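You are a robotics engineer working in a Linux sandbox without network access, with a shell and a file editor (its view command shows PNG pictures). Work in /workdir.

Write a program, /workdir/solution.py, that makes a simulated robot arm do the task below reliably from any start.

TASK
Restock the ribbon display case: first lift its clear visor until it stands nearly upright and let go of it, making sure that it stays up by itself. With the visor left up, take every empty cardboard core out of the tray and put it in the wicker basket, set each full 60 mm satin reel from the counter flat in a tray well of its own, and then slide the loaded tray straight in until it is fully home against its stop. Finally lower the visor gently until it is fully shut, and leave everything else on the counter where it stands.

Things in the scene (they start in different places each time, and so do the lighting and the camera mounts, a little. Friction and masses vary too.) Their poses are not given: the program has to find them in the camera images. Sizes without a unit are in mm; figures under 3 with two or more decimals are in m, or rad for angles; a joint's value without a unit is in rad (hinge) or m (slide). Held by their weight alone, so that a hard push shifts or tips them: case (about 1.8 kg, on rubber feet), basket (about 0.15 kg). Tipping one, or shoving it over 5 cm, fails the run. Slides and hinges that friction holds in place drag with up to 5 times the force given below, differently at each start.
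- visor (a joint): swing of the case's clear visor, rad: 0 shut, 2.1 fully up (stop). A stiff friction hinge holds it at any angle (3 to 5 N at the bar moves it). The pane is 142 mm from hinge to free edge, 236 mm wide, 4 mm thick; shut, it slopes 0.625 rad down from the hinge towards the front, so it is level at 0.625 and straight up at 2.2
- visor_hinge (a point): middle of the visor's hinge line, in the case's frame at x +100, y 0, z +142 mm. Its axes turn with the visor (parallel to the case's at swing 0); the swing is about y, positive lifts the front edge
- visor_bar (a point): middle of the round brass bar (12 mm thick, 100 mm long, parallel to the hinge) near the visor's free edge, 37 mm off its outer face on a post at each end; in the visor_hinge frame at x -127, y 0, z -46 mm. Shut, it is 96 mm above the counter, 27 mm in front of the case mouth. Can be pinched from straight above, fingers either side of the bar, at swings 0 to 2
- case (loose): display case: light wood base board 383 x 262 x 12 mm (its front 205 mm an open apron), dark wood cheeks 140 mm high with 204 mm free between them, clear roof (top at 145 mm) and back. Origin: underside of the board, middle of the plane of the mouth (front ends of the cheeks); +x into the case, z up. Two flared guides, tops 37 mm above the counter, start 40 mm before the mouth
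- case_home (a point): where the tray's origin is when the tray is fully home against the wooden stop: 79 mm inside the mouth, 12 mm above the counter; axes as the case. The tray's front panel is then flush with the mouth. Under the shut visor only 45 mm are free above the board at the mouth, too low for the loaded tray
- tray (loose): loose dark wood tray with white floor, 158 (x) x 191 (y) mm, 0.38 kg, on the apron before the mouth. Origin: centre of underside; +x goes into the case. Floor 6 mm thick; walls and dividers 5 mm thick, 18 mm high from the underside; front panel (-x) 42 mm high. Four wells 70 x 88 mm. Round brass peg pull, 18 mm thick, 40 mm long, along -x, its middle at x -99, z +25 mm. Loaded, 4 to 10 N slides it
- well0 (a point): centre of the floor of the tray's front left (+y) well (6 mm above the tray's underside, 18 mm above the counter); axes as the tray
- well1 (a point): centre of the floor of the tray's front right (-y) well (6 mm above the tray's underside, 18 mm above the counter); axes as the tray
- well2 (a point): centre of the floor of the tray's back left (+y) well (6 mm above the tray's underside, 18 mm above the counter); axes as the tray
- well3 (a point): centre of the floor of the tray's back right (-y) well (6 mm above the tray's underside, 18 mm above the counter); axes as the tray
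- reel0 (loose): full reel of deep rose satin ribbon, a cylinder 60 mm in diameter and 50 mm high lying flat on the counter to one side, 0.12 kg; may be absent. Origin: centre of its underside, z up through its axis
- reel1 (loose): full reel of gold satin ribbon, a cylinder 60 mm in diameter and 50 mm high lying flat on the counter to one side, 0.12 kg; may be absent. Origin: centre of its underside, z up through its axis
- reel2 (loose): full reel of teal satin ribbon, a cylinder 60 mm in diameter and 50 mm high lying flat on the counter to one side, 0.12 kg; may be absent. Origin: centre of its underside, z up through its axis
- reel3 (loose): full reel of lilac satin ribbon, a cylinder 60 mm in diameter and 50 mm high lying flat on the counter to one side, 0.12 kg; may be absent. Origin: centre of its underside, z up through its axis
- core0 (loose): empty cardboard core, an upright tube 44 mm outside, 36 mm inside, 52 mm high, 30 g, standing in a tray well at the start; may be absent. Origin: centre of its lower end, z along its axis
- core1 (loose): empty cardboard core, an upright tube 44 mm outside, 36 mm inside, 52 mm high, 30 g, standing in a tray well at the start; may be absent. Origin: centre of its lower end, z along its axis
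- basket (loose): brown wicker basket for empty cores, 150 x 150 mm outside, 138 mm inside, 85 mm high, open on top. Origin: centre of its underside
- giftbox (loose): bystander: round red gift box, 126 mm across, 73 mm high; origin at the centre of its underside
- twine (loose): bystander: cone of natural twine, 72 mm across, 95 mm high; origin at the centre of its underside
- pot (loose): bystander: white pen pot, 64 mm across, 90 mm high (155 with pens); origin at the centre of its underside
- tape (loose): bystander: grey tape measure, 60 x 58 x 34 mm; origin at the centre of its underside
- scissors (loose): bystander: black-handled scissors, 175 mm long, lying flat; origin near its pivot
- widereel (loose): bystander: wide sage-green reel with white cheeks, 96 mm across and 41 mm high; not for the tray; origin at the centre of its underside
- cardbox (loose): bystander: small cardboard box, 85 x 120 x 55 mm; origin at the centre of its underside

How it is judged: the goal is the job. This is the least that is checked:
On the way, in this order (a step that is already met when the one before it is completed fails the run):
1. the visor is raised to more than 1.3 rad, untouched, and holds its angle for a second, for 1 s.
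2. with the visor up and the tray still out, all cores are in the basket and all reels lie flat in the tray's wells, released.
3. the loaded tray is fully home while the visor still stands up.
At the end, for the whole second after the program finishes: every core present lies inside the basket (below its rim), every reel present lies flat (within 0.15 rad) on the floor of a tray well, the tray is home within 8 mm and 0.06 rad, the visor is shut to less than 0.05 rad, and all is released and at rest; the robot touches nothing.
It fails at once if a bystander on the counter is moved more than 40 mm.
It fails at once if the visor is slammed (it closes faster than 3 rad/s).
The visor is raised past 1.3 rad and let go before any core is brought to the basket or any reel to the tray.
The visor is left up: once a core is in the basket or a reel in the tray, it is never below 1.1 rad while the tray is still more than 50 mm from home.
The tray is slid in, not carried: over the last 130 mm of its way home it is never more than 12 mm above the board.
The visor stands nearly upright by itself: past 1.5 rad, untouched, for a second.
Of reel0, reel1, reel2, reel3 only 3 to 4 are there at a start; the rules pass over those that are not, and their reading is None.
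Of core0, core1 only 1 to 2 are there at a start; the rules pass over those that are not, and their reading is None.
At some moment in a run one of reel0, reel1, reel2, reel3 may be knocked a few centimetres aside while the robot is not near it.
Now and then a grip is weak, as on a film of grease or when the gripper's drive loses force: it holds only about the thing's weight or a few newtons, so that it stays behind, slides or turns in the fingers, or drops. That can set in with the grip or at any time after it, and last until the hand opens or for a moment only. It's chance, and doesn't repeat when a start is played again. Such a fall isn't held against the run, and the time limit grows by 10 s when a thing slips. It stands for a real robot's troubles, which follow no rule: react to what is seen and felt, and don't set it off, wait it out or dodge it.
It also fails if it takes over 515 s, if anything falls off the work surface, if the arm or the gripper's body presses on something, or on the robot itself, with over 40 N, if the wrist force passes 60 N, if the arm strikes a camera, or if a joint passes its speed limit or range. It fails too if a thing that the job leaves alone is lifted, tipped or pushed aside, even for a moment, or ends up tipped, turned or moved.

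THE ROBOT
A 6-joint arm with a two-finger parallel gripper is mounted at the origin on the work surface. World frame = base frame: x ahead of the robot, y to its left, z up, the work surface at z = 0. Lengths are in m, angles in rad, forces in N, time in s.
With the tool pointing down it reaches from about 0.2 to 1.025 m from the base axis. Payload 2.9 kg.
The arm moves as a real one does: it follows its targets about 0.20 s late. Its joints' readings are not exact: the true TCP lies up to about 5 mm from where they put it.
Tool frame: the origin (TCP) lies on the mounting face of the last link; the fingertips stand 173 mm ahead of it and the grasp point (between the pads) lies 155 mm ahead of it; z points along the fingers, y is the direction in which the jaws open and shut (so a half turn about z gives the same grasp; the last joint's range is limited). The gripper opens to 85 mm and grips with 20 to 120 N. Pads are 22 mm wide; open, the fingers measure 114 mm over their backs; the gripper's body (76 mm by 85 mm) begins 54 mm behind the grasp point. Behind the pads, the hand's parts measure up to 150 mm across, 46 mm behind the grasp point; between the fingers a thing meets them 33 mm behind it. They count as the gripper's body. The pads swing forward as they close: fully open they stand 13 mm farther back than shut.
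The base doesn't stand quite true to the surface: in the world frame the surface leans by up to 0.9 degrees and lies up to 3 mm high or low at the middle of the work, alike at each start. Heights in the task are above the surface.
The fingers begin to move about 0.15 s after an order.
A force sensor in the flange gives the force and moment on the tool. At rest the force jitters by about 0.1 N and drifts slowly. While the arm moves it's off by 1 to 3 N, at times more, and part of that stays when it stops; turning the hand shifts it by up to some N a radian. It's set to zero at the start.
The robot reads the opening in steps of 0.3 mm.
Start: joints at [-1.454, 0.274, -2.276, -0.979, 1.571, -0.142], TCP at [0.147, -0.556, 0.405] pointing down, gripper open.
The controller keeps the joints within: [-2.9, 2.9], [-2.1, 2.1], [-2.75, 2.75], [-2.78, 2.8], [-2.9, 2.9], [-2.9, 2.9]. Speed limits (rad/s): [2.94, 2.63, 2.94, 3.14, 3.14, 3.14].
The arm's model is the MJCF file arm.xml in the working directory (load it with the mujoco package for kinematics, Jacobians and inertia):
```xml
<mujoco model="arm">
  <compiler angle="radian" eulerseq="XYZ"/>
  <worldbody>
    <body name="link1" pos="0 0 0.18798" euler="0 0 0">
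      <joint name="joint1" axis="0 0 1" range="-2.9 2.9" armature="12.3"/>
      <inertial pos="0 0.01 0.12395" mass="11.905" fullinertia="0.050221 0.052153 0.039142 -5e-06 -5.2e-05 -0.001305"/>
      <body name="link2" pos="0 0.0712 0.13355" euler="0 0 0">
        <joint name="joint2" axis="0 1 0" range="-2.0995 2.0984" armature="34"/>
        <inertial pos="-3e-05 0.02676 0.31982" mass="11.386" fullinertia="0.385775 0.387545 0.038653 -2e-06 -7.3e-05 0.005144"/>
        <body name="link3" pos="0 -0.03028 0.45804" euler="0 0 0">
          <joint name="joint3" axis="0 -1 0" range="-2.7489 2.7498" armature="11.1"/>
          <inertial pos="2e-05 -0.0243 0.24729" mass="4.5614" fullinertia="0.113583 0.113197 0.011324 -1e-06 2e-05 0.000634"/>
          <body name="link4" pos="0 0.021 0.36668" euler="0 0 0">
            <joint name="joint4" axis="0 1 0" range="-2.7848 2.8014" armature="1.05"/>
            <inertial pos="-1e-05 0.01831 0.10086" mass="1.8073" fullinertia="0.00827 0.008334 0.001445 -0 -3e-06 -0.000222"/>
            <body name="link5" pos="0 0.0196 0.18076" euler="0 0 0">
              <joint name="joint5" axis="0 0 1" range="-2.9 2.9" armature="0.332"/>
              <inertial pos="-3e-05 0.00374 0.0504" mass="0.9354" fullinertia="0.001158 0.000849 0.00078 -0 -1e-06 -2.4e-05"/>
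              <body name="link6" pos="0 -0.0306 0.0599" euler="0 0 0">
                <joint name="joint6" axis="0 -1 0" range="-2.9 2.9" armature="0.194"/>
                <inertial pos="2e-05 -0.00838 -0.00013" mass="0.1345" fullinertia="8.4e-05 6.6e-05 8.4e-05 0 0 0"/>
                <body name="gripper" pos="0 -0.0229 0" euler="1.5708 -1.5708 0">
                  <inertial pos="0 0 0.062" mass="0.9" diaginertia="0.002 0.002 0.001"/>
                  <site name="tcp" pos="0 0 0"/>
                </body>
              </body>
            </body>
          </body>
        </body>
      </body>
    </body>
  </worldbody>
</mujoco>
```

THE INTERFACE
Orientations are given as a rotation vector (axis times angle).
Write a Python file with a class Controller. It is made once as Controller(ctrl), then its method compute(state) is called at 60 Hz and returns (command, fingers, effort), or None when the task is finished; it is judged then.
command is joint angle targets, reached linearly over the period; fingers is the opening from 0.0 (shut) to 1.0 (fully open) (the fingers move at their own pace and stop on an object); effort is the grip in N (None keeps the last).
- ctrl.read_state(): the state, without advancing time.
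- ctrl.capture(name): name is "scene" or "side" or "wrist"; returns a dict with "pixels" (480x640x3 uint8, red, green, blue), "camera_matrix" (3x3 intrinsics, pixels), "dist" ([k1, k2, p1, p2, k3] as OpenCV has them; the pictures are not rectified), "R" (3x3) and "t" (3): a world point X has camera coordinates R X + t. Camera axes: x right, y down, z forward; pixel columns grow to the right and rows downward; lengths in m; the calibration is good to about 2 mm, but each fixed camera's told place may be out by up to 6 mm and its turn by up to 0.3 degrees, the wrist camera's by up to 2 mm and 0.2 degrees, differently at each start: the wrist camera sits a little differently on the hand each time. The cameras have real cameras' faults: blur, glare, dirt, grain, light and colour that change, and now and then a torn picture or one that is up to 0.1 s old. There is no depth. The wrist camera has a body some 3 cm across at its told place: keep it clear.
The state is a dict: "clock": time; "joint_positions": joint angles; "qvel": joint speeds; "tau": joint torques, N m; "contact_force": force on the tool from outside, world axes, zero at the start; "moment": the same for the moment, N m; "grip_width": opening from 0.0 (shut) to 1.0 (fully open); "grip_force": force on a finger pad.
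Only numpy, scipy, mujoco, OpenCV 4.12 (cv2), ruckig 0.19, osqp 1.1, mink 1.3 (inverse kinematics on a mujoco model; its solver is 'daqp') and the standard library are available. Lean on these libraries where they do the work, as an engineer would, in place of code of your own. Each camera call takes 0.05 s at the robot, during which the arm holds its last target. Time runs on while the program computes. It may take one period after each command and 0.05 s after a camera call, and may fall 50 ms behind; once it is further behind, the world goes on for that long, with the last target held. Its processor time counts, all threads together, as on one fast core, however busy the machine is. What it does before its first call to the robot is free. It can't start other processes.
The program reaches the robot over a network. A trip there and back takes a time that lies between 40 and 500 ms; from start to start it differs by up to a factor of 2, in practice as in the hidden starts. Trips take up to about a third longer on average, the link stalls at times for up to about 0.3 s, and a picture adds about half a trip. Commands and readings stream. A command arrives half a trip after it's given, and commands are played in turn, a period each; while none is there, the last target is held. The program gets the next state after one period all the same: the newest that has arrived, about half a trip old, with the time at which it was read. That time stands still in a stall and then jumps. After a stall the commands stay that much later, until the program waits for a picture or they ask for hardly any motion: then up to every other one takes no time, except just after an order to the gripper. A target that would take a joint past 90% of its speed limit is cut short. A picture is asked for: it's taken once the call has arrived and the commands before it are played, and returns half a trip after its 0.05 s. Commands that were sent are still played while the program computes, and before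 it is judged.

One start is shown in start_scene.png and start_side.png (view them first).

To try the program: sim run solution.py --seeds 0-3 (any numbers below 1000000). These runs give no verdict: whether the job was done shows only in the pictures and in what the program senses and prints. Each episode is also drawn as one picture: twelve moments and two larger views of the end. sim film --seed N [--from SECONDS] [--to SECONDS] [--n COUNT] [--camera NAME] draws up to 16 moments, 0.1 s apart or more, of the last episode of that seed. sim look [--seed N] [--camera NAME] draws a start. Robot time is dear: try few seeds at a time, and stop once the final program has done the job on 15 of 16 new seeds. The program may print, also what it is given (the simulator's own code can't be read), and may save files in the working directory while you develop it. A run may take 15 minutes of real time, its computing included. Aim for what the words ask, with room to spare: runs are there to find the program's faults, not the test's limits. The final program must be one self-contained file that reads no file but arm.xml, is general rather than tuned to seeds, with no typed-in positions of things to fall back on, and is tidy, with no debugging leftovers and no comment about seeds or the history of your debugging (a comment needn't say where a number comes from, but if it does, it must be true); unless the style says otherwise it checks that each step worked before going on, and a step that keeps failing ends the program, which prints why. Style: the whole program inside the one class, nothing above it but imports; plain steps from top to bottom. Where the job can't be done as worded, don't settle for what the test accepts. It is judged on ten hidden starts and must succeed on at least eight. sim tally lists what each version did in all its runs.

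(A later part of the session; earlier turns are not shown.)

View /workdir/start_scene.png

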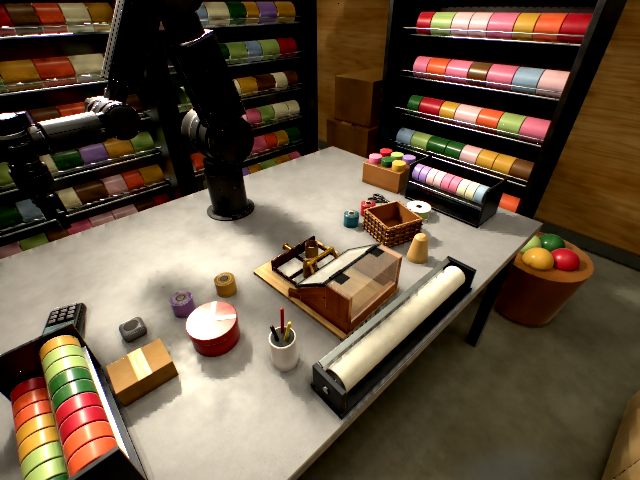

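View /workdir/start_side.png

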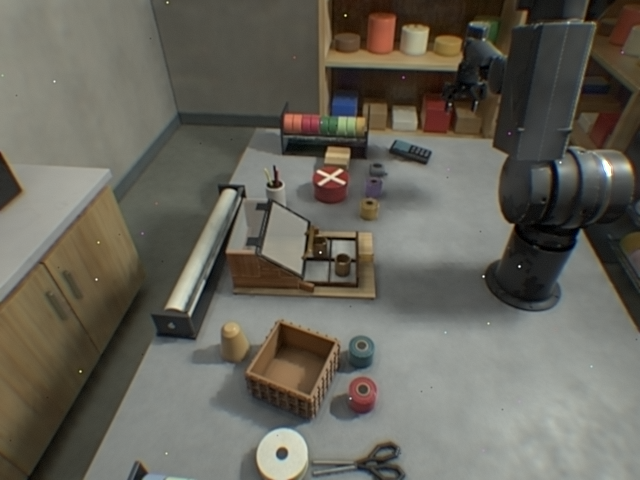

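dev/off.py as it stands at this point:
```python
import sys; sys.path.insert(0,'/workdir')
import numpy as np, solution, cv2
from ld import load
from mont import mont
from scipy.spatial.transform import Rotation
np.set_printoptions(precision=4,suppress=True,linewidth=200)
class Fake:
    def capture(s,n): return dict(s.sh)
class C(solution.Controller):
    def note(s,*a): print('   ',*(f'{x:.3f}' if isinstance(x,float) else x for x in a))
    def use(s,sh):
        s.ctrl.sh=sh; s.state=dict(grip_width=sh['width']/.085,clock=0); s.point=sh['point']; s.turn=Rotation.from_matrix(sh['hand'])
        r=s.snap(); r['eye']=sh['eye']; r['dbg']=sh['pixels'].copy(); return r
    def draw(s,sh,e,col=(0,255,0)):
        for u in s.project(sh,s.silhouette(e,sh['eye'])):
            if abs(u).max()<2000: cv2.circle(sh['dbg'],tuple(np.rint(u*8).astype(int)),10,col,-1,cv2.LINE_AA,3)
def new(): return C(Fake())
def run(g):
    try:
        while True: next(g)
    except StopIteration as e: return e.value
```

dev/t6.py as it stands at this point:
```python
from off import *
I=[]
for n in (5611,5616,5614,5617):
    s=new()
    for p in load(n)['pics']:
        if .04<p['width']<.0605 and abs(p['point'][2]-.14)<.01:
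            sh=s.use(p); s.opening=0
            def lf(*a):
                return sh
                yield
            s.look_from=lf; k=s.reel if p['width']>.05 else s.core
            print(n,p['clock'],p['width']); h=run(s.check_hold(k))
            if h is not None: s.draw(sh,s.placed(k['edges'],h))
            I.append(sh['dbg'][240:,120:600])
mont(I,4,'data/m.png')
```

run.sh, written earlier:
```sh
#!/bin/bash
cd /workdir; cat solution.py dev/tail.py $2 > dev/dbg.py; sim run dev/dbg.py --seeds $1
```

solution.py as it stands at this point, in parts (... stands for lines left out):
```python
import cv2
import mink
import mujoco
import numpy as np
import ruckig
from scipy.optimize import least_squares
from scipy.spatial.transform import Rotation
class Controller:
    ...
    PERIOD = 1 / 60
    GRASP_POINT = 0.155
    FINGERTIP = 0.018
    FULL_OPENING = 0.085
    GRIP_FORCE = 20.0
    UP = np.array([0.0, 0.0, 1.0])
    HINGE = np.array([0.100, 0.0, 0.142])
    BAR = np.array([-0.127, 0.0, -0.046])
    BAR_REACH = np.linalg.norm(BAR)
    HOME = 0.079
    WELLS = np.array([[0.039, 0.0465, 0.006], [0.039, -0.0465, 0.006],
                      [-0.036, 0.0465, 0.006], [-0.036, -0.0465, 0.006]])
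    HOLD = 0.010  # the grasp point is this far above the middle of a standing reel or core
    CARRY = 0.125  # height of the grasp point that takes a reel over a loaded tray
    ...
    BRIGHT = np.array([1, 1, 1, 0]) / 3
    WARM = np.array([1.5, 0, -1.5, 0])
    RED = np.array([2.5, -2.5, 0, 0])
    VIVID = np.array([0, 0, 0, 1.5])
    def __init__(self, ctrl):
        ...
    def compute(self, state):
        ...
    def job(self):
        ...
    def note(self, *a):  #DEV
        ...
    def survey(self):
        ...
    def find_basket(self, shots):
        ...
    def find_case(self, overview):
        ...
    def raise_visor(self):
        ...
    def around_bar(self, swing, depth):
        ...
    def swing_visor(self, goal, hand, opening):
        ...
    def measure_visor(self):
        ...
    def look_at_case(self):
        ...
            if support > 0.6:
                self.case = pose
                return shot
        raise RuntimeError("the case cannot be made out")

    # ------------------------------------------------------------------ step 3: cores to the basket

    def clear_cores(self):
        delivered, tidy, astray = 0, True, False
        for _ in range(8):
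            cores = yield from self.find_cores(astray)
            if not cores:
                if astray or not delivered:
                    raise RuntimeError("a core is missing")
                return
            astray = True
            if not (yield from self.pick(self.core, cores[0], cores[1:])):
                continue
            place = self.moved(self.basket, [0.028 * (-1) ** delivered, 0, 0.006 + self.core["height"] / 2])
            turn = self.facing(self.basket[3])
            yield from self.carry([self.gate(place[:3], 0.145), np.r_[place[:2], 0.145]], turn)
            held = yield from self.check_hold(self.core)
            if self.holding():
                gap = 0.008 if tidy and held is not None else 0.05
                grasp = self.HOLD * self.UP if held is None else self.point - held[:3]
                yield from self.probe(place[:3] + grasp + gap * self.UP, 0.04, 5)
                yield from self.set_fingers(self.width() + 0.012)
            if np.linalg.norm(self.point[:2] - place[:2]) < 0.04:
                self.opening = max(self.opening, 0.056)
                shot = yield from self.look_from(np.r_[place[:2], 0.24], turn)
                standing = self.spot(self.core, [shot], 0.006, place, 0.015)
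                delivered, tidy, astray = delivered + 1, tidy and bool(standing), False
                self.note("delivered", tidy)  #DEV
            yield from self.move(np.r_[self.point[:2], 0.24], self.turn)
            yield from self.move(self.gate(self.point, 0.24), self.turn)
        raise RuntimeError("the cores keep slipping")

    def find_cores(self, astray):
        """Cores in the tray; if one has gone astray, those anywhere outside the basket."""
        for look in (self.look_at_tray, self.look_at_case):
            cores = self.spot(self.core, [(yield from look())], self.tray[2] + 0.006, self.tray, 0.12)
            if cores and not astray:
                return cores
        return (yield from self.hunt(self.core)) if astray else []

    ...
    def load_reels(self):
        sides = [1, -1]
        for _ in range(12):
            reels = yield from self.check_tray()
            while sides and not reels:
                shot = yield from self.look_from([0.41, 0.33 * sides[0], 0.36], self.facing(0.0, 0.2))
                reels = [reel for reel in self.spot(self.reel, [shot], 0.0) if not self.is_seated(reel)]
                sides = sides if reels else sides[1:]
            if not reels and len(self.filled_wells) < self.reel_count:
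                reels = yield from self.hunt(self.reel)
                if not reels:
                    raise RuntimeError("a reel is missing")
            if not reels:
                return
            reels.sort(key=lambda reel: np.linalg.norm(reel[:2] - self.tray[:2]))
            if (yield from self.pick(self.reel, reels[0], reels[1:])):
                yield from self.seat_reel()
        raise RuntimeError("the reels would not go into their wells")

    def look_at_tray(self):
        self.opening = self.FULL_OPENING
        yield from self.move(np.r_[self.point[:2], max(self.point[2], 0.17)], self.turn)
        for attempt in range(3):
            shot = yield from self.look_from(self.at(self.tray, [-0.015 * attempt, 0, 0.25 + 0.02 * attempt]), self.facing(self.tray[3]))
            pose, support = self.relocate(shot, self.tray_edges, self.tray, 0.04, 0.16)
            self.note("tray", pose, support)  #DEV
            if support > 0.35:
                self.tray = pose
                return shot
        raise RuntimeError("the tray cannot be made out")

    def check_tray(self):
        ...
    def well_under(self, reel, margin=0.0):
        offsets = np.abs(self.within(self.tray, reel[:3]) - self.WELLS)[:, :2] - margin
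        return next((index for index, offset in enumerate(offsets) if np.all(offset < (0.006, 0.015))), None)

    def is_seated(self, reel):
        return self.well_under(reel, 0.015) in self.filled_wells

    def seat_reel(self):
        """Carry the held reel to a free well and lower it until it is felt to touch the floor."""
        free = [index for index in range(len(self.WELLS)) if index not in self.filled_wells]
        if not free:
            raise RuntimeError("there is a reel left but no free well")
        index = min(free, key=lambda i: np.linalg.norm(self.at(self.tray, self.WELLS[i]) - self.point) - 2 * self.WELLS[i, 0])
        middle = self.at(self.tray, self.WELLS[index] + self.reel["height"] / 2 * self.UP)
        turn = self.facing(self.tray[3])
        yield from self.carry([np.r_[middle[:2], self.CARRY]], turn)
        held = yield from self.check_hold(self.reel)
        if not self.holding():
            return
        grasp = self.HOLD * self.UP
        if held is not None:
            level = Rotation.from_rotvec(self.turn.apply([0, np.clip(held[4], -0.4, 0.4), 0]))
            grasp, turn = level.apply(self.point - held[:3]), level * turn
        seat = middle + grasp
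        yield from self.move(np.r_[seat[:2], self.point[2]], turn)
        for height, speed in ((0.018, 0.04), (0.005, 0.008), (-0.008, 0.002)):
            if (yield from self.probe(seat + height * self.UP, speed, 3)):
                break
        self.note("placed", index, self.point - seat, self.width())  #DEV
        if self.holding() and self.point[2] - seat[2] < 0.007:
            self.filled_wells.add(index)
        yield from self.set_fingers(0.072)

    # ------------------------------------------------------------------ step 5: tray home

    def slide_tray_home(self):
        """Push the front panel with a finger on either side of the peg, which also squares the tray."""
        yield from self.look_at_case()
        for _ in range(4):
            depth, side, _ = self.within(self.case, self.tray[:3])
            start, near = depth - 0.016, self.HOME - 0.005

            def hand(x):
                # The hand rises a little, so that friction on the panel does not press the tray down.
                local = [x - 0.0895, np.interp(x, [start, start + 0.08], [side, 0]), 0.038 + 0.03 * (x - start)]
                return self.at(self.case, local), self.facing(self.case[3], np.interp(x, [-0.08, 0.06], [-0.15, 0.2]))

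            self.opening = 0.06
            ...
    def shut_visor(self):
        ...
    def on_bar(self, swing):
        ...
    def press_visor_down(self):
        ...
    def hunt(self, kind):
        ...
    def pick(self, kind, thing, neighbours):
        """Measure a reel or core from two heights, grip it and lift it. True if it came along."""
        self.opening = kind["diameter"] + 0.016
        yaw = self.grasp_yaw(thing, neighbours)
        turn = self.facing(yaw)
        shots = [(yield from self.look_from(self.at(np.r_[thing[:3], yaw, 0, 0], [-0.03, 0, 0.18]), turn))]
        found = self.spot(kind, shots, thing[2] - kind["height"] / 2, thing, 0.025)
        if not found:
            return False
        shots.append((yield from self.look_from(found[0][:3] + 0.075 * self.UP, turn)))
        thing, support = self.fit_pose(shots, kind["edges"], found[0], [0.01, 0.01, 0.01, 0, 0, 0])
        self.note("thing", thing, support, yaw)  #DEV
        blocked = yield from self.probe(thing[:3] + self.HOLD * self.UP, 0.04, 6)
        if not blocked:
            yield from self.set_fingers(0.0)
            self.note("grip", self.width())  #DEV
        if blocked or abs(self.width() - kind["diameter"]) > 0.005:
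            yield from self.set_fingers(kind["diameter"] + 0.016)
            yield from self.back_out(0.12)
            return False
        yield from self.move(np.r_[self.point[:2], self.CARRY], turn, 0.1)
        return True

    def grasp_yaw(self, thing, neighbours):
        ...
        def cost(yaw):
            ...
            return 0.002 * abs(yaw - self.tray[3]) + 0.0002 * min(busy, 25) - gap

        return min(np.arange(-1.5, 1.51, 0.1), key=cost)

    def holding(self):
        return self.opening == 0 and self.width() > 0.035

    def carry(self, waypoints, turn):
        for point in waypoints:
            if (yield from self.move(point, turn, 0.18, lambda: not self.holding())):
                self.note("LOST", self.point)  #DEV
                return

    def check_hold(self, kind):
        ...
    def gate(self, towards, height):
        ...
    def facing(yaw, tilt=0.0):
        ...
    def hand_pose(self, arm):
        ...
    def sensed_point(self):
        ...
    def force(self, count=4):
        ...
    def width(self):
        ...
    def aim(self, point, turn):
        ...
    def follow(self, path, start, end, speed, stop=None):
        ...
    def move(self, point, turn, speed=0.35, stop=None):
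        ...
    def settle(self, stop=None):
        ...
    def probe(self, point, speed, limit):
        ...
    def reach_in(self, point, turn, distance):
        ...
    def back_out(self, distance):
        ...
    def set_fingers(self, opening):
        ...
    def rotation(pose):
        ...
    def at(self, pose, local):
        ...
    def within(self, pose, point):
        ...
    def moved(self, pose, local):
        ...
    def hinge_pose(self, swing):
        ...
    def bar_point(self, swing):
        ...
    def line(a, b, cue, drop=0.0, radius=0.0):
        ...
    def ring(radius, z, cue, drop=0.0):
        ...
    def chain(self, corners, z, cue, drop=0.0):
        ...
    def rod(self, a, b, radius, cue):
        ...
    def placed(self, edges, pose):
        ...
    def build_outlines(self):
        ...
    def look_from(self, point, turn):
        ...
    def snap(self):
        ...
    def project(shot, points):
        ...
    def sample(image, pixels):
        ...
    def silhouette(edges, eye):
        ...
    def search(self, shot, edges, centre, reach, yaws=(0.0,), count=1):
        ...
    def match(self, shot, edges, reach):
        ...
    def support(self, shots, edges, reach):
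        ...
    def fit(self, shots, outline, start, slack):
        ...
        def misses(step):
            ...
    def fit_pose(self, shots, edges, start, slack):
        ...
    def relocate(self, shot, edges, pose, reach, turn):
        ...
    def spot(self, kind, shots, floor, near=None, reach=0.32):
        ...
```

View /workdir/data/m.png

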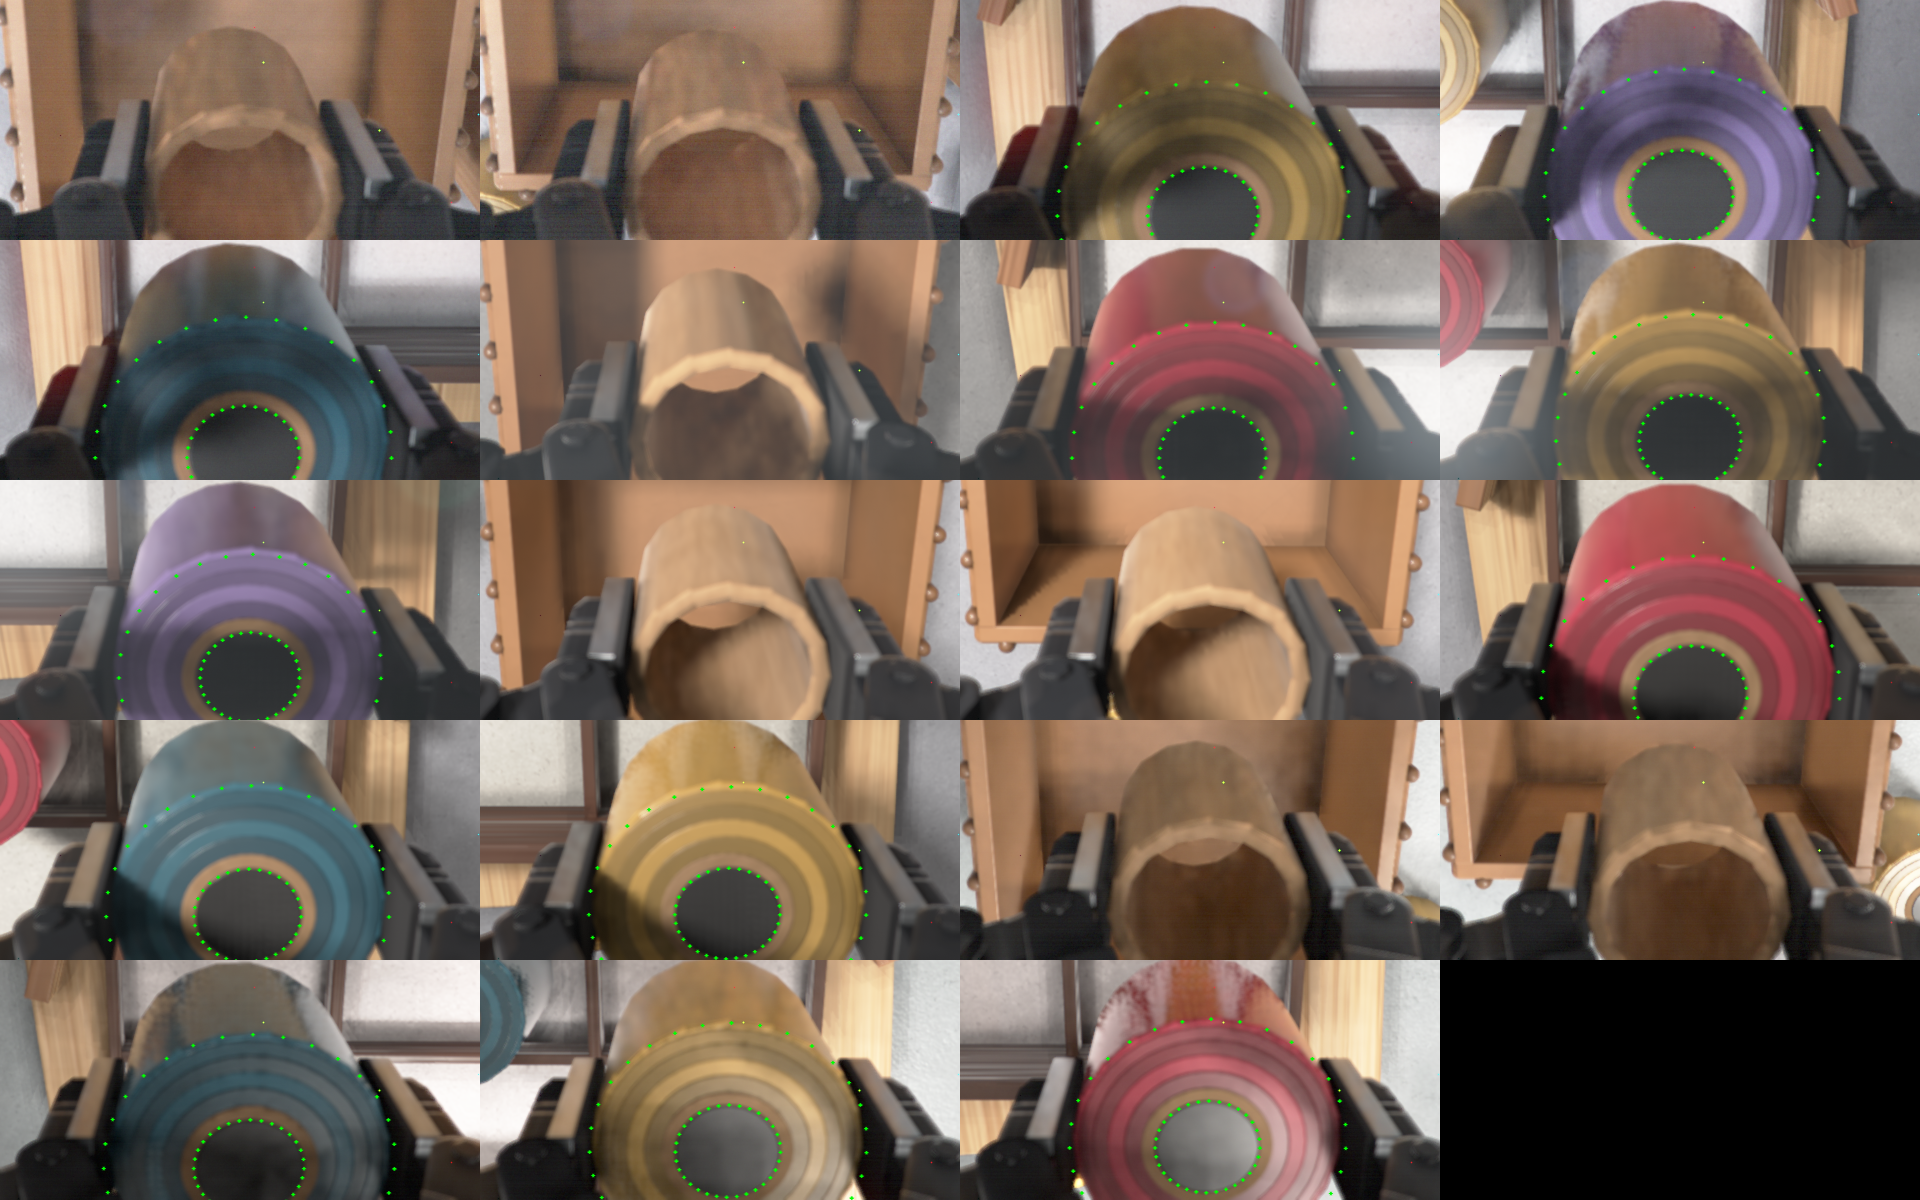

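```bash
cd /workdir; python - <<'E'
s=open('solution.py').read()
def rep(a,b,new):
    global s
    i=s.index(a); j=s.index(b,i); s=s[:i]+new+s[j:]
rep('    def clear_cores','    def find_cores','''    def clear_cores(self):
        delivered, astray = 0, False
        for _ in range(8):
            cores = yield from self.find_cores(astray)
            if not cores:
                if astray or not delivered:
                    raise RuntimeError("a core is missing")
                return
            astray = not ((yield from self.pick(self.core, cores[0], cores[1:])) and (yield from self.put_in_basket(delivered)))
            delivered += not astray
        raise RuntimeError("the cores keep slipping")

    def put_in_basket(self, delivered):
        """Stand the held core in the basket, beside any that is there. True if it went in."""
        turn = self.facing(self.basket[3])
        yield from self.carry(self.gate(self.basket[:3], 0.145), turn)
        for attempt in range(2):
            seat = self.at(self.basket, [0.028 * (-1) ** (delivered + attempt), 0, 0.006 + self.core["height"] / 2 + self.HOLD])
            yield from self.move(np.r_[self.point[:2], 0.145], self.turn)
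            yield from self.carry(np.r_[seat[:2], 0.145], turn)
            if not self.holding() or not (yield from self.lower(seat, ((0.05, 0.06), (0.006, 0.014)))):
                break
        inside = np.abs(self.within(self.basket, self.sensed_point())[:2]).max() < 0.05
        self.note("delivered", inside, self.point, self.width())  #DEV
        yield from self.set_fingers(self.width() + 0.012)
        yield from self.move(np.r_[self.point[:2], 0.2], self.turn)
        yield from self.move(self.gate(self.point, 0.22), self.turn)
        return inside

''')
rep('            reels.sort(','    def look_at_tray','''            reels.sort(key=lambda reel: np.linalg.norm(reel[:2] - self.tray[:2]))
            on_counter = np.abs(self.within(self.case, reels[0][:3]) + (0.04, 0, 0))[:2].max() > 0.17
            if (yield from self.pick(self.reel, reels[0], reels[1:])):
                if on_counter:
                    free_spot = self.picked_at
                if not (on_counter and (yield from self.seat_reel())):
                    yield from self.put_back(*free_spot)
        raise RuntimeError("the reels would not go into their wells")

''')
rep('    def seat_reel','    # ------------------------------------------------------------------ step 5','''    def seat_reel(self):
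        """Carry the held reel to a free well and lower it until it is felt to touch the floor. True if it did."""
        free = [index for index in range(len(self.WELLS)) if index not in self.filled_wells]
        if not free:
            raise RuntimeError("there is a reel left but no free well")
        index = min(free, key=lambda i: np.linalg.norm(self.at(self.tray, self.WELLS[i]) - self.point) - 2 * self.WELLS[i, 0])
        seat = self.at(self.tray, self.WELLS[index] + (self.reel["height"] / 2 + self.HOLD) * self.UP)
        yield from self.carry(np.r_[seat[:2], self.CARRY], self.facing(self.tray[3]))
        if not (yield from self.held_true()):
            return False
        yield from self.lower(seat, ((0.018, 0.04), (0.005, 0.008), (-0.007, 0.002)))
        self.note("placed", index, self.point - seat, self.width())  #DEV
        if not self.holding() or self.point[2] - seat[2] > 0.007:
            return False
        self.filled_wells.add(index)
        yield from self.set_fingers(0.072)
        return True

    def held_true(self):
        """Whether the reel is still in the fingers and has neither slid nor turned."""
        shot = yield from self.look_from(self.point, self.turn)
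        outline = lambda values: self.placed(self.reel["edges"], np.r_[self.point + (0, values[1], values[0] - self.HOLD), 0, 0, 0])
        guess = max(np.arange(-0.03, 0.012, 0.001), key=lambda slide: self.support([shot], outline([slide, 0]), 5))
        (slide, _), support = self.fit([shot], outline, [guess, 0], [0.003, 0.001])
        self.note("held", slide, support, self.width())  #DEV
        return self.holding() and support > 0.35 and abs(slide) < 0.007

    def put_back(self, point, turn):
        """Set a reel that may sit askew in the fingers down on the flat counter, to be gripped afresh."""
        yield from self.move(np.r_[self.point[:2], self.CARRY + 0.02], self.turn, 0.1)
        yield from self.carry(np.r_[point[:2], self.CARRY + 0.02], turn)
        if self.holding():
            yield from self.lower(point, ((0.03, 0.06), (0.0, 0.006)))
        yield from self.set_fingers(self.FULL_OPENING)

''')
rep('    def carry(','    def gate','''    def carry(self, point, turn):
        """Move with a thing in the fingers, but stop if it drops."""
        yield from self.move(point, turn, 0.18, lambda: not self.holding())

    def lower(self, seat, stages):
        """Go down to each (height above the seat, speed) in turn. True if contact was felt on the way."""
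        yield from self.settle()
        for height, speed in stages:
            if (yield from self.probe(seat + height * self.UP, speed, 3)):
                return True
        return False

''')
s=s.replace('''        yield from self.move(np.r_[self.point[:2], self.CARRY], turn, 0.1)
        return True''','''        self.picked_at = self.point, turn
        yield from self.move(np.r_[self.point[:2], self.CARRY], turn, 0.1)
        return True''')
s=s.replace("        sides = [1, -1]\n","        sides, free_spot = [1, -1], None\n")
open('solution.py','w').write(s)
E
cat > dev/t6.py <<'E'
from off import *
I=[]
for n in (5611,5616,5614,5617):
    s=new()
    for p in load(n)['pics']:
        if .05<p['width']<.0605 and abs(p['point'][2]-.14)<.01:
            sh=s.use(p); s.opening=0
            def lf(*a):
                return sh
                yield
            s.look_from=lf
            run(s.held_true())
E
python dev/t6.py; time dev/run.sh 5-8
```

```text
    held 0.002 0.767 0.059
    held -0.004 0.796 0.059
    held 0.002 0.733 0.059
    held 0.002 0.704 0.059
    held -0.004 0.725 0.059
    held -0.004 0.746 0.059
    held 0.003 0.759 0.059
    held -0.003 0.771 0.059
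    held -0.004 0.760 0.059
    held 0.001 0.801 0.059
    held -0.005 0.750 0.059
    held -0.007 0.598 0.059
seed 5: stopped at 232.62 s: the program stopped with an error, or used up its computing time (232.62 s, 4.61 s of it while the program computed)
  peaks (forces smoothed over 0.04 s; joint_speed as a share of its limit): {'wrist_N': 20.81, 'joint_speed': 0.62}
  printed:
    Traceback (most recent call last):
      File "/workdir/dev/dbg.py", line 808, in compute
        if len(s.log)>=15: s.dump()
                           ~~~~~~^^
      File "/workdir/dev/dbg.py", line 800, in dump
        pickle.dump(dict(log=s.log,pics=[{a:b for a,b in p.items() if a!='cues'} for p in s.pics[s.saved:]],first=s.saved,notes=s.notes),f) if s.dirty or final else pickle.dump(dict(log=s.log,pics=[],first=0,notes=s.notes),f)
        ~~~~~~~~~~~^^^^^^^^^^^^^^^^^^^^^^^^^^^^^^^^^^^^^^^^^^^^^^^^^^^^^^^^^^^^^^^^^^^^^^^^^^^^^^^^^^^^^^^^^^^^^^^^^^^^^^^^^^^^^^^^^^^^^^^^
    OSError: [Errno 27] File too large
    LOG data/run_15346.pkl
       7.7 basket [0.5759 0.3748 0.     0.005  0.     0.    ] 0.692
      17.4 case [ 0.6378  0.0245 -0.0056 -0.0683  0.0149 -0.0077] 0.953 [0.0014 0.0004 0.    ]
      17.4 reel count 4
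      30.3 stroke 0.011 [ -1.3967  -3.6981 -12.3167]
      37.1 case moved [ 0.0008 -0.0016  0.      0.001   0.      0.    ] 0.959
      37.1 visor 1.092 0.804
      50.0 stroke 0.019 [-6.208  -0.646   7.2847]
      56.6 case moved [0.011  0.0004 0.     0.0021 0.     0.    ] 0.956
      56.6 visor 1.946 1.000
      58.8 tray [ 0.5666  0.0263  0.0077 -0.1496  0.0149 -0.0077] 0.845
      63.0 thing [ 0.5931 -0.0252  0.0361  0.      0.      0.    ] 0.903 -0.300
      67.1 grip 0.043
      77.5 delivered True [0.6039 0.375  0.048 ] 0.043
      82.1 tray [ 0.5664  0.0262  0.0077 -0.1502  0.0149 -0.0077] 0.833
      86.4 thing [0.5329 0.0922 0.0362 0.     0.     0.    ] 0.847 -0.100
      90.5 grip 0.044
     100.1 delivered True [0.5479 0.3747 0.048 ] 0.044
     104.7 tray [ 0.5663  0.0262  0.0077 -0.1491  0.0149 -0.0077] 0.867
     106.8 case moved [-0.     -0.0004  0.     -0.0019  0.      0.    ] 0.958
     109.0 tray [ 0.5662  0.0262  0.0077 -0.1482  0.0149 -0.0077] 0.867
     109.0 in tray
     116.4 thing [0.4077 0.2752 0.0199 0.     0.     0.    ] 0.992 -0.200
     120.6 grip 0.059
     124.3 held 0.000 0.785 0.059
     132.7 placed 0 [-0.      0.      0.0007] 0.059
     136.0 tray [ 0.5663  0.0263  0.0077 -0.1502  0.0149 -0.0077] 0.852
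     136.0 in tray [0.0391 0.0482 0.032 ]
     143.5 thing [0.4125 0.3919 0.0182 0.     0.     0.    ] 0.984 -0.100
     147.7 grip 0.059
     152.4 held -0.000 0.765 0.059
     160.5 placed 1 [0.     0.     0.0012] 0.059
     163.7 tray [ 0.5664  0.0263  0.0077 -0.1486  0.0149 -0.0077] 0.839
     163.7 in tray [0.0391 0.0482 0.032 ] [ 0.0393 -0.0454  0.0312]
     172.6 tray [ 0.5664  0.0262  0.0077 -0.1491  0.0149 -0.0077] 0.836
     172.6 in tray [0.0391 0.0482 0.032 ] [ 0.0393 -0.0454  0.0312]
     181.4 tray [ 0.5663  0.0262  0.0077 -0.1491  0.0149 -0.0077] 0.829
     181.4 in tray [0.0392 0.0482 0.032 ] [ 0.0393 -0.0454  0.0312]
     190.2 tray [ 0.5664  0.0262  0.0077 -0.1489  0.0149 -0.0077] 0.844
     190.2 in tray [0.0391 0.0482 0.032 ] [ 0.0393 -0.0454  0.0312]
     199.1 tray [ 0.5664  0.0262  0.0077 -0.1488  0.0149 -0.0077] 0.832
     199.1 in tray [0.0391 0.0482 0.032 ] [ 0.0393 -0.0454  0.0312]
     208.1 tray [ 0.5663  0.0262  0.0077 -0.1492  0.0149 -0.0077] 0.837
     208.1 in tray [0.0391 0.0482 0.032 ] [ 0.0393 -0.0454  0.0312]
     216.9 tray [ 0.5663  0.0262  0.0077 -0.1474  0.0149 -0.0077] 0.832
     216.9 in tray [0.0392 0.0482 0.032 ] [ 0.0392 -0.0454  0.0312]
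     225.9 tray [ 0.5664  0.0262  0.0077 -0.1489  0.0149 -0.0077] 0.830
     225.9 in tray [0.0391 0.0482 0.032 ] [ 0.0393 -0.0454  0.0312]
seed 6: stopped at 228.32 s: the program stopped with an error, or used up its computing time (228.32 s, 4.37 s of it while the program computed)
  peaks (forces smoothed over 0.04 s; joint_speed as a share of its limit): {'wrist_N': 27.53, 'joint_speed': 0.61}
  printed:
    Traceback (most recent call last):
      File "/workdir/dev/dbg.py", line 808, in compute
        if len(s.log)>=15: s.dump()
                           ~~~~~~^^
      File "/workdir/dev/dbg.py", line 800, in dump
        pickle.dump(dict(log=s.log,pics=[{a:b for a,b in p.items() if a!='cues'} for p in s.pics[s.saved:]],first=s.saved,notes=s.notes),f) if s.dirty or final else pickle.dump(dict(log=s.log,pics=[],first=0,notes=s.notes),f)
        ~~~~~~~~~~~^^^^^^^^^^^^^^^^^^^^^^^^^^^^^^^^^^^^^^^^^^^^^^^^^^^^^^^^^^^^^^^^^^^^^^^^^^^^^^^^^^^^^^^^^^^^^^^^^^^^^^^^^^^^^^^^^^^^^^^^
    OSError: [Errno 27] File too large
    LOG data/run_15348.pkl
       7.9 basket [ 0.5485  0.3526  0.     -0.0223  0.      0.    ] 0.866
      18.1 case [ 0.6307 -0.0243 -0.0034  0.0063  0.0156 -0.0027] 0.845 [-0.0004  0.0001  0.    ]
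      18.1 reel count 4
      31.4 stroke 0.011 [ -3.9562  -4.4208 -10.4807]
      38.3 case moved [ 0.0002 -0.0021  0.      0.0023  0.      0.    ] 0.959
      38.3 visor 1.103 0.808
      51.5 stroke 0.019 [-9.7384 -0.3936  8.4227]
      58.3 case moved [0.0268 0.0019 0.     0.0014 0.     0.    ] 0.954
      58.3 visor 1.826 1.000
      60.6 tray [ 0.5765 -0.0325  0.0099  0.073   0.0156 -0.0027] 0.638
      65.1 thing [ 0.6153 -0.073   0.0374  0.      0.      0.    ] 0.728 0.100
      69.5 grip 0.044
      80.3 delivered True [0.5765 0.352  0.048 ] 0.044
      85.0 tray [ 0.576  -0.0327  0.0099  0.0735  0.0156 -0.0027] 0.620
      87.3 case moved [ 0.     -0.0002  0.      0.0004  0.      0.    ] 0.965
      89.6 tray [ 0.576  -0.0327  0.0099  0.0732  0.0156 -0.0027] 0.635
      89.6 in tray
      97.5 thing [0.4341 0.2864 0.0216 0.     0.     0.    ] 0.923 0.200
     102.0 grip 0.059
     105.9 held -0.005 0.592 0.059
     111.7 placed 0 [ 0.0004 -0.      0.0055] 0.059
     115.0 tray [ 0.576  -0.0327  0.0099  0.0724  0.0156 -0.0027] 0.617
     115.0 in tray [0.039  0.0483 0.0317]
     123.0 thing [0.4196 0.3741 0.0204 0.     0.     0.    ] 0.921 0.100
     127.4 grip 0.059
     132.3 held -0.001 0.576 0.059
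     140.8 placed 1 [ 0.0002 -0.0001  0.0014] 0.059
     144.1 tray [ 0.5763 -0.0328  0.0099  0.0726  0.0156 -0.0027] 0.597
     144.1 in tray [0.0389 0.0483 0.0317] [ 0.0398 -0.0453  0.0315]
     153.8 tray [ 0.5763 -0.0328  0.0099  0.0746  0.0156 -0.0027] 0.618
     153.8 in tray [0.039  0.0483 0.0317] [ 0.0397 -0.0454  0.0315]
     163.4 tray [ 0.5763 -0.0327  0.0099  0.074   0.0156 -0.0027] 0.593
     163.4 in tray [0.039  0.0482 0.0317] [ 0.0397 -0.0454  0.0315]
     173.0 tray [ 0.5763 -0.0327  0.0099  0.0743  0.0156 -0.0027] 0.581
     173.0 in tray [0.039  0.0482 0.0317] [ 0.0397 -0.0454  0.0315]
     182.6 tray [ 0.5763 -0.0328  0.0099  0.0752  0.0156 -0.0027] 0.603
     182.6 in tray [0.0391 0.0482 0.0317] [ 0.0397 -0.0454  0.0315]
     192.3 tray [ 0.5762 -0.0328  0.0099  0.0752  0.0156 -0.0027] 0.574
     192.3 in tray [0.0391 0.0482 0.0317] [ 0.0397 -0.0454  0.0315]
     201.9 tray [ 0.5762 -0.0327  0.0099  0.0741  0.0156 -0.0027] 0.604
     201.9 in tray [0.0391 0.0482 0.0317] [ 0.0398 -0.0454  0.0315]
     211.5 tray [ 0.5762 -0.0328  0.0099  0.0746  0.0156 -0.0027] 0.599
     211.5 in tray [0.0391 0.0483 0.0317] [ 0.0398 -0.0454  0.0315]
     221.2 tray [ 0.5763 -0.0328  0.0099  0.0742  0.0156 -0.0027] 0.593
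     221.2 in tray [0.039  0.0483 0.0317] [ 0.0398 -0.0454  0.0315]
seed 7: ran (272.42 s, 3.48 s of it while the program computed)
  peaks (forces smoothed over 0.04 s; joint_speed as a share of its limit): {'wrist_N': 34.98, 'joint_speed': 0.65}
  printed:
    LOG data/run_15347.pkl
       7.6 basket [ 0.5613 -0.3578  0.      0.1323  0.      0.    ] 0.823
      17.2 case [ 0.636   0.0301 -0.0054  0.0383  0.0195 -0.0055] 0.961 [-0.0009 -0.0004  0.    ]
      17.2 reel count 3
      30.5 stroke 0.011 [-8.9629 -1.1641 -4.4136]
      37.2 case moved [ 0.0003 -0.0019  0.      0.0012  0.      0.    ] 0.976
      37.2 visor 1.082 0.673
      50.0 stroke 0.019 [-4.9428 -1.7711  4.53  ]
      56.5 case moved [0.0008 0.0004 0.     0.0009 0.     0.    ] 0.963
      56.5 visor 2.019 1.000
      58.6 tray [ 0.5592  0.0287  0.0082  0.0678  0.0195 -0.0055] 0.878
      62.9 thing [0.5227 0.0809 0.0372 0.     0.     0.    ] 0.764 0.100
      66.9 grip 0.044
      77.3 delivered True [ 0.589  -0.3541  0.048 ] 0.044
      82.0 tray [ 0.559   0.0287  0.0082  0.0703  0.0195 -0.0055] 0.907
      84.1 case moved [ 0.0001 -0.0002  0.     -0.0014  0.      0.    ] 0.970
      86.3 tray [ 0.559   0.0287  0.0082  0.07    0.0195 -0.0055] 0.898
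      86.3 in tray
      93.5 thing [0.4191 0.2766 0.0203 0.     0.     0.    ] 0.930 0.100
      97.6 grip 0.059
      99.4 held -0.030 0.000 0.000
     104.4 tray [ 0.559   0.0287  0.0082  0.0701  0.0195 -0.0055] 0.902
     104.4 in tray
     111.6 thing [0.4187 0.2807 0.0202 0.     0.     0.    ] 0.930 0.100
     115.6 grip 0.059
     117.4 held -0.030 0.000 0.000
     122.4 tray [ 0.559   0.0287  0.0082  0.07    0.0195 -0.0055] 0.905
     122.4 in tray
     129.7 thing [0.4184 0.2836 0.0201 0.     0.     0.    ] 0.930 0.100
     133.7 grip 0.059
     137.4 held -0.000 0.733 0.059
     145.5 placed 0 [-0.0001  0.0001  0.0009] 0.059
     148.7 tray [ 0.559   0.0286  0.0082  0.0687  0.0195 -0.0055] 0.856
     148.7 in tray [0.0392 0.0485 0.032 ]
     155.9 thing [0.4129 0.384  0.019  0.     0.     0.    ] 0.858 0.100
     160.0 grip 0.059
     164.6 held -0.000 0.733 0.059
     172.4 placed 1 [0.0001 0.     0.0014] 0.059
     175.6 tray [ 0.5592  0.0287  0.0082  0.0704  0.0195 -0.0055] 0.840
     175.6 in tray [0.0392 0.0485 0.032 ] [ 0.0395 -0.0452  0.0315]
     186.4 thing [ 0.3721 -0.2939  0.0285  0.      0.      0.    ] 0.969 0.100
     190.3 grip 0.059
     194.1 held 0.000 0.824 0.059
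     201.3 placed 3 [ 0.0001 -0.      0.0029] 0.059
     204.5 tray [ 0.5593  0.0286  0.0082  0.0698  0.0195 -0.0055] 0.816
     204.5 in tray [0.0391 0.0485 0.032 ] [ 0.0395 -0.0451  0.0315] [-0.0373 -0.0463  0.03  ]
     210.3 case moved [-0.0002  0.0004  0.      0.0022  0.      0.    ] 0.971
     225.7 home True 3.113 [-0.0082  0.      0.0433]
     228.9 case moved [ 0.0005  0.      0.     -0.0007  0.      0.    ] 1.000
     228.9 tray in case [0.0816 0.0021 0.012 ] -0.000 0.627
     240.4 stroke 0.019 [2.0701 3.604  4.5432]
     247.1 case moved [ 0.0002 -0.0003  0.      0.0005  0.      0.    ] 1.000
     247.1 visor 1.088 0.687
     264.8 shut True [-15.7867   1.3698  13.1938]
     269.9 case moved [ 0.0001 -0.0001  0.     -0.0025  0.      0.    ] 1.000
     269.9 visor 0.004 0.918
    Done at 270 s
seed 8: stopped at 222.70 s: the program stopped with an error, or used up its computing time (222.7 s, 4.37 s of it while the program computed)
  peaks (forces smoothed over 0.04 s; joint_speed as a share of its limit): {'wrist_N': 15.81, 'joint_speed': 0.65}
  printed:
    Traceback (most recent call last):
      File "/workdir/dev/dbg.py", line 808, in compute
        if len(s.log)>=15: s.dump()
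                           ~~~~~~^^
      File "/workdir/dev/dbg.py", line 800, in dump
        pickle.dump(dict(log=s.log,pics=[{a:b for a,b in p.items() if a!='cues'} for p in s.pics[s.saved:]],first=s.saved,notes=s.notes),f) if s.dirty or final else pickle.dump(dict(log=s.log,pics=[],first=0,notes=s.notes),f)
        ~~~~~~~~~~~^^^^^^^^^^^^^^^^^^^^^^^^^^^^^^^^^^^^^^^^^^^^^^^^^^^^^^^^^^^^^^^^^^^^^^^^^^^^^^^^^^^^^^^^^^^^^^^^^^^^^^^^^^^^^^^^^^^^^^^^
    OSError: [Errno 27] File too large
    LOG data/run_15349.pkl
       7.5 basket [ 0.573  -0.3556  0.      0.0816  0.      0.    ] 0.830
      16.8 case [ 0.6202  0.0369 -0.0041  0.1119  0.0155 -0.0031] 0.924 [-0.0005 -0.0005  0.    ]
      16.8 reel count 3
      28.8 stroke 0.011 [ -2.6124   1.4017 -11.4683]
      35.3 case moved [ 0.0003 -0.001   0.      0.0014  0.      0.    ] 0.960
      35.3 visor 1.101 0.775
      47.6 stroke 0.019 [-8.6093 -0.7669 10.4825]
      53.9 case moved [ 0.0256  0.0031  0.     -0.0028  0.      0.    ] 0.983
      53.9 visor 1.839 0.972
      56.0 tray [ 0.5706  0.0286  0.0092  0.088   0.0155 -0.0031] 0.813
      59.9 thing [0.5246 0.0684 0.0376 0.     0.     0.    ] 0.967 0.100
      63.6 grip 0.044
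      73.7 delivered True [ 0.6009 -0.3533  0.048 ] 0.044
      78.2 tray [ 0.5704  0.0283  0.0092  0.0874  0.0155 -0.0031] 0.812
      82.9 thing [ 0.6094 -0.0227  0.0362  0.      0.      0.    ] 0.854 -1.500
      86.7 grip 0.042
      97.4 delivered True [ 0.5451 -0.3579  0.048 ] 0.042
     101.9 tray [ 0.5702  0.0283  0.0092  0.0868  0.0155 -0.0031] 0.832
     104.0 case moved [ 0.0001 -0.0001  0.      0.0013  0.      0.    ] 0.940
     106.0 tray [ 0.5702  0.0283  0.0092  0.0873  0.0155 -0.0031] 0.838
     106.0 in tray
     113.1 thing [0.4196 0.3261 0.0215 0.     0.     0.    ] 0.851 -1.100
     116.9 grip 0.059
     120.7 held -0.001 0.783 0.059
     128.1 placed 0 [ 0.0003 -0.      0.0018] 0.059
     131.2 tray [ 0.5701  0.0283  0.0092  0.0883  0.0155 -0.0031] 0.809
     131.2 in tray [0.0398 0.0478 0.0318]
     138.2 thing [0.4133 0.3908 0.0193 0.     0.     0.    ] 0.977 0.100
     142.0 grip 0.059
     146.7 held -0.001 0.723 0.059
     154.4 placed 1 [0.     0.     0.0007] 0.059
     157.6 tray [ 0.5703  0.0283  0.0092  0.0876  0.0155 -0.0031] 0.763
     157.6 in tray [ 0.0395 -0.0452  0.0315] [0.0398 0.0478 0.0318]
     166.0 tray [ 0.5702  0.0283  0.0092  0.0873  0.0155 -0.0031] 0.765
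     166.0 in tray [ 0.0396 -0.0452  0.0315] [0.0398 0.0479 0.0318]
     174.4 tray [ 0.5703  0.0283  0.0092  0.0874  0.0155 -0.0031] 0.773
     174.4 in tray [ 0.0396 -0.0452  0.0315] [0.0398 0.0479 0.0318]
     182.8 tray [ 0.5703  0.0283  0.0092  0.0871  0.0155 -0.0031] 0.769
     182.8 in tray [ 0.0396 -0.0452  0.0315] [0.0398 0.0479 0.0318]
     191.2 tray [ 0.5703  0.0283  0.0092  0.0873  0.0155 -0.0031] 0.766
     191.2 in tray [ 0.0396 -0.0452  0.0315] [0.0398 0.0479 0.0318]
     199.7 tray [ 0.5702  0.0283  0.0092  0.0871  0.0155 -0.0031] 0.769
     199.7 in tray [ 0.0396 -0.0452  0.0315] [0.0398 0.0479 0.0318]
     208.1 tray [ 0.5703  0.0283  0.0092  0.0874  0.0155 -0.0031] 0.767
     208.1 in tray [ 0.0396 -0.0452  0.0315] [0.0398 0.0479 0.0318]
     216.6 tray [ 0.5703  0.0283  0.0092  0.0875  0.0155 -0.0031] 0.764
     216.6 in tray [ 0.0396 -0.0452  0.0315] [0.0398 0.0479 0.0318]
seed 5 drawn, picture: /workdir/pics/film_48_5.png
seed 6 drawn, picture: /workdir/pics/film_48_6.png
seed 7 drawn, picture: /workdir/pics/film_48_7.png
seed 8 drawn, picture: /workdir/pics/film_48_8.png
4 run

real	7m59.832s
user	0m0.042s
sys	0m0.003s
```

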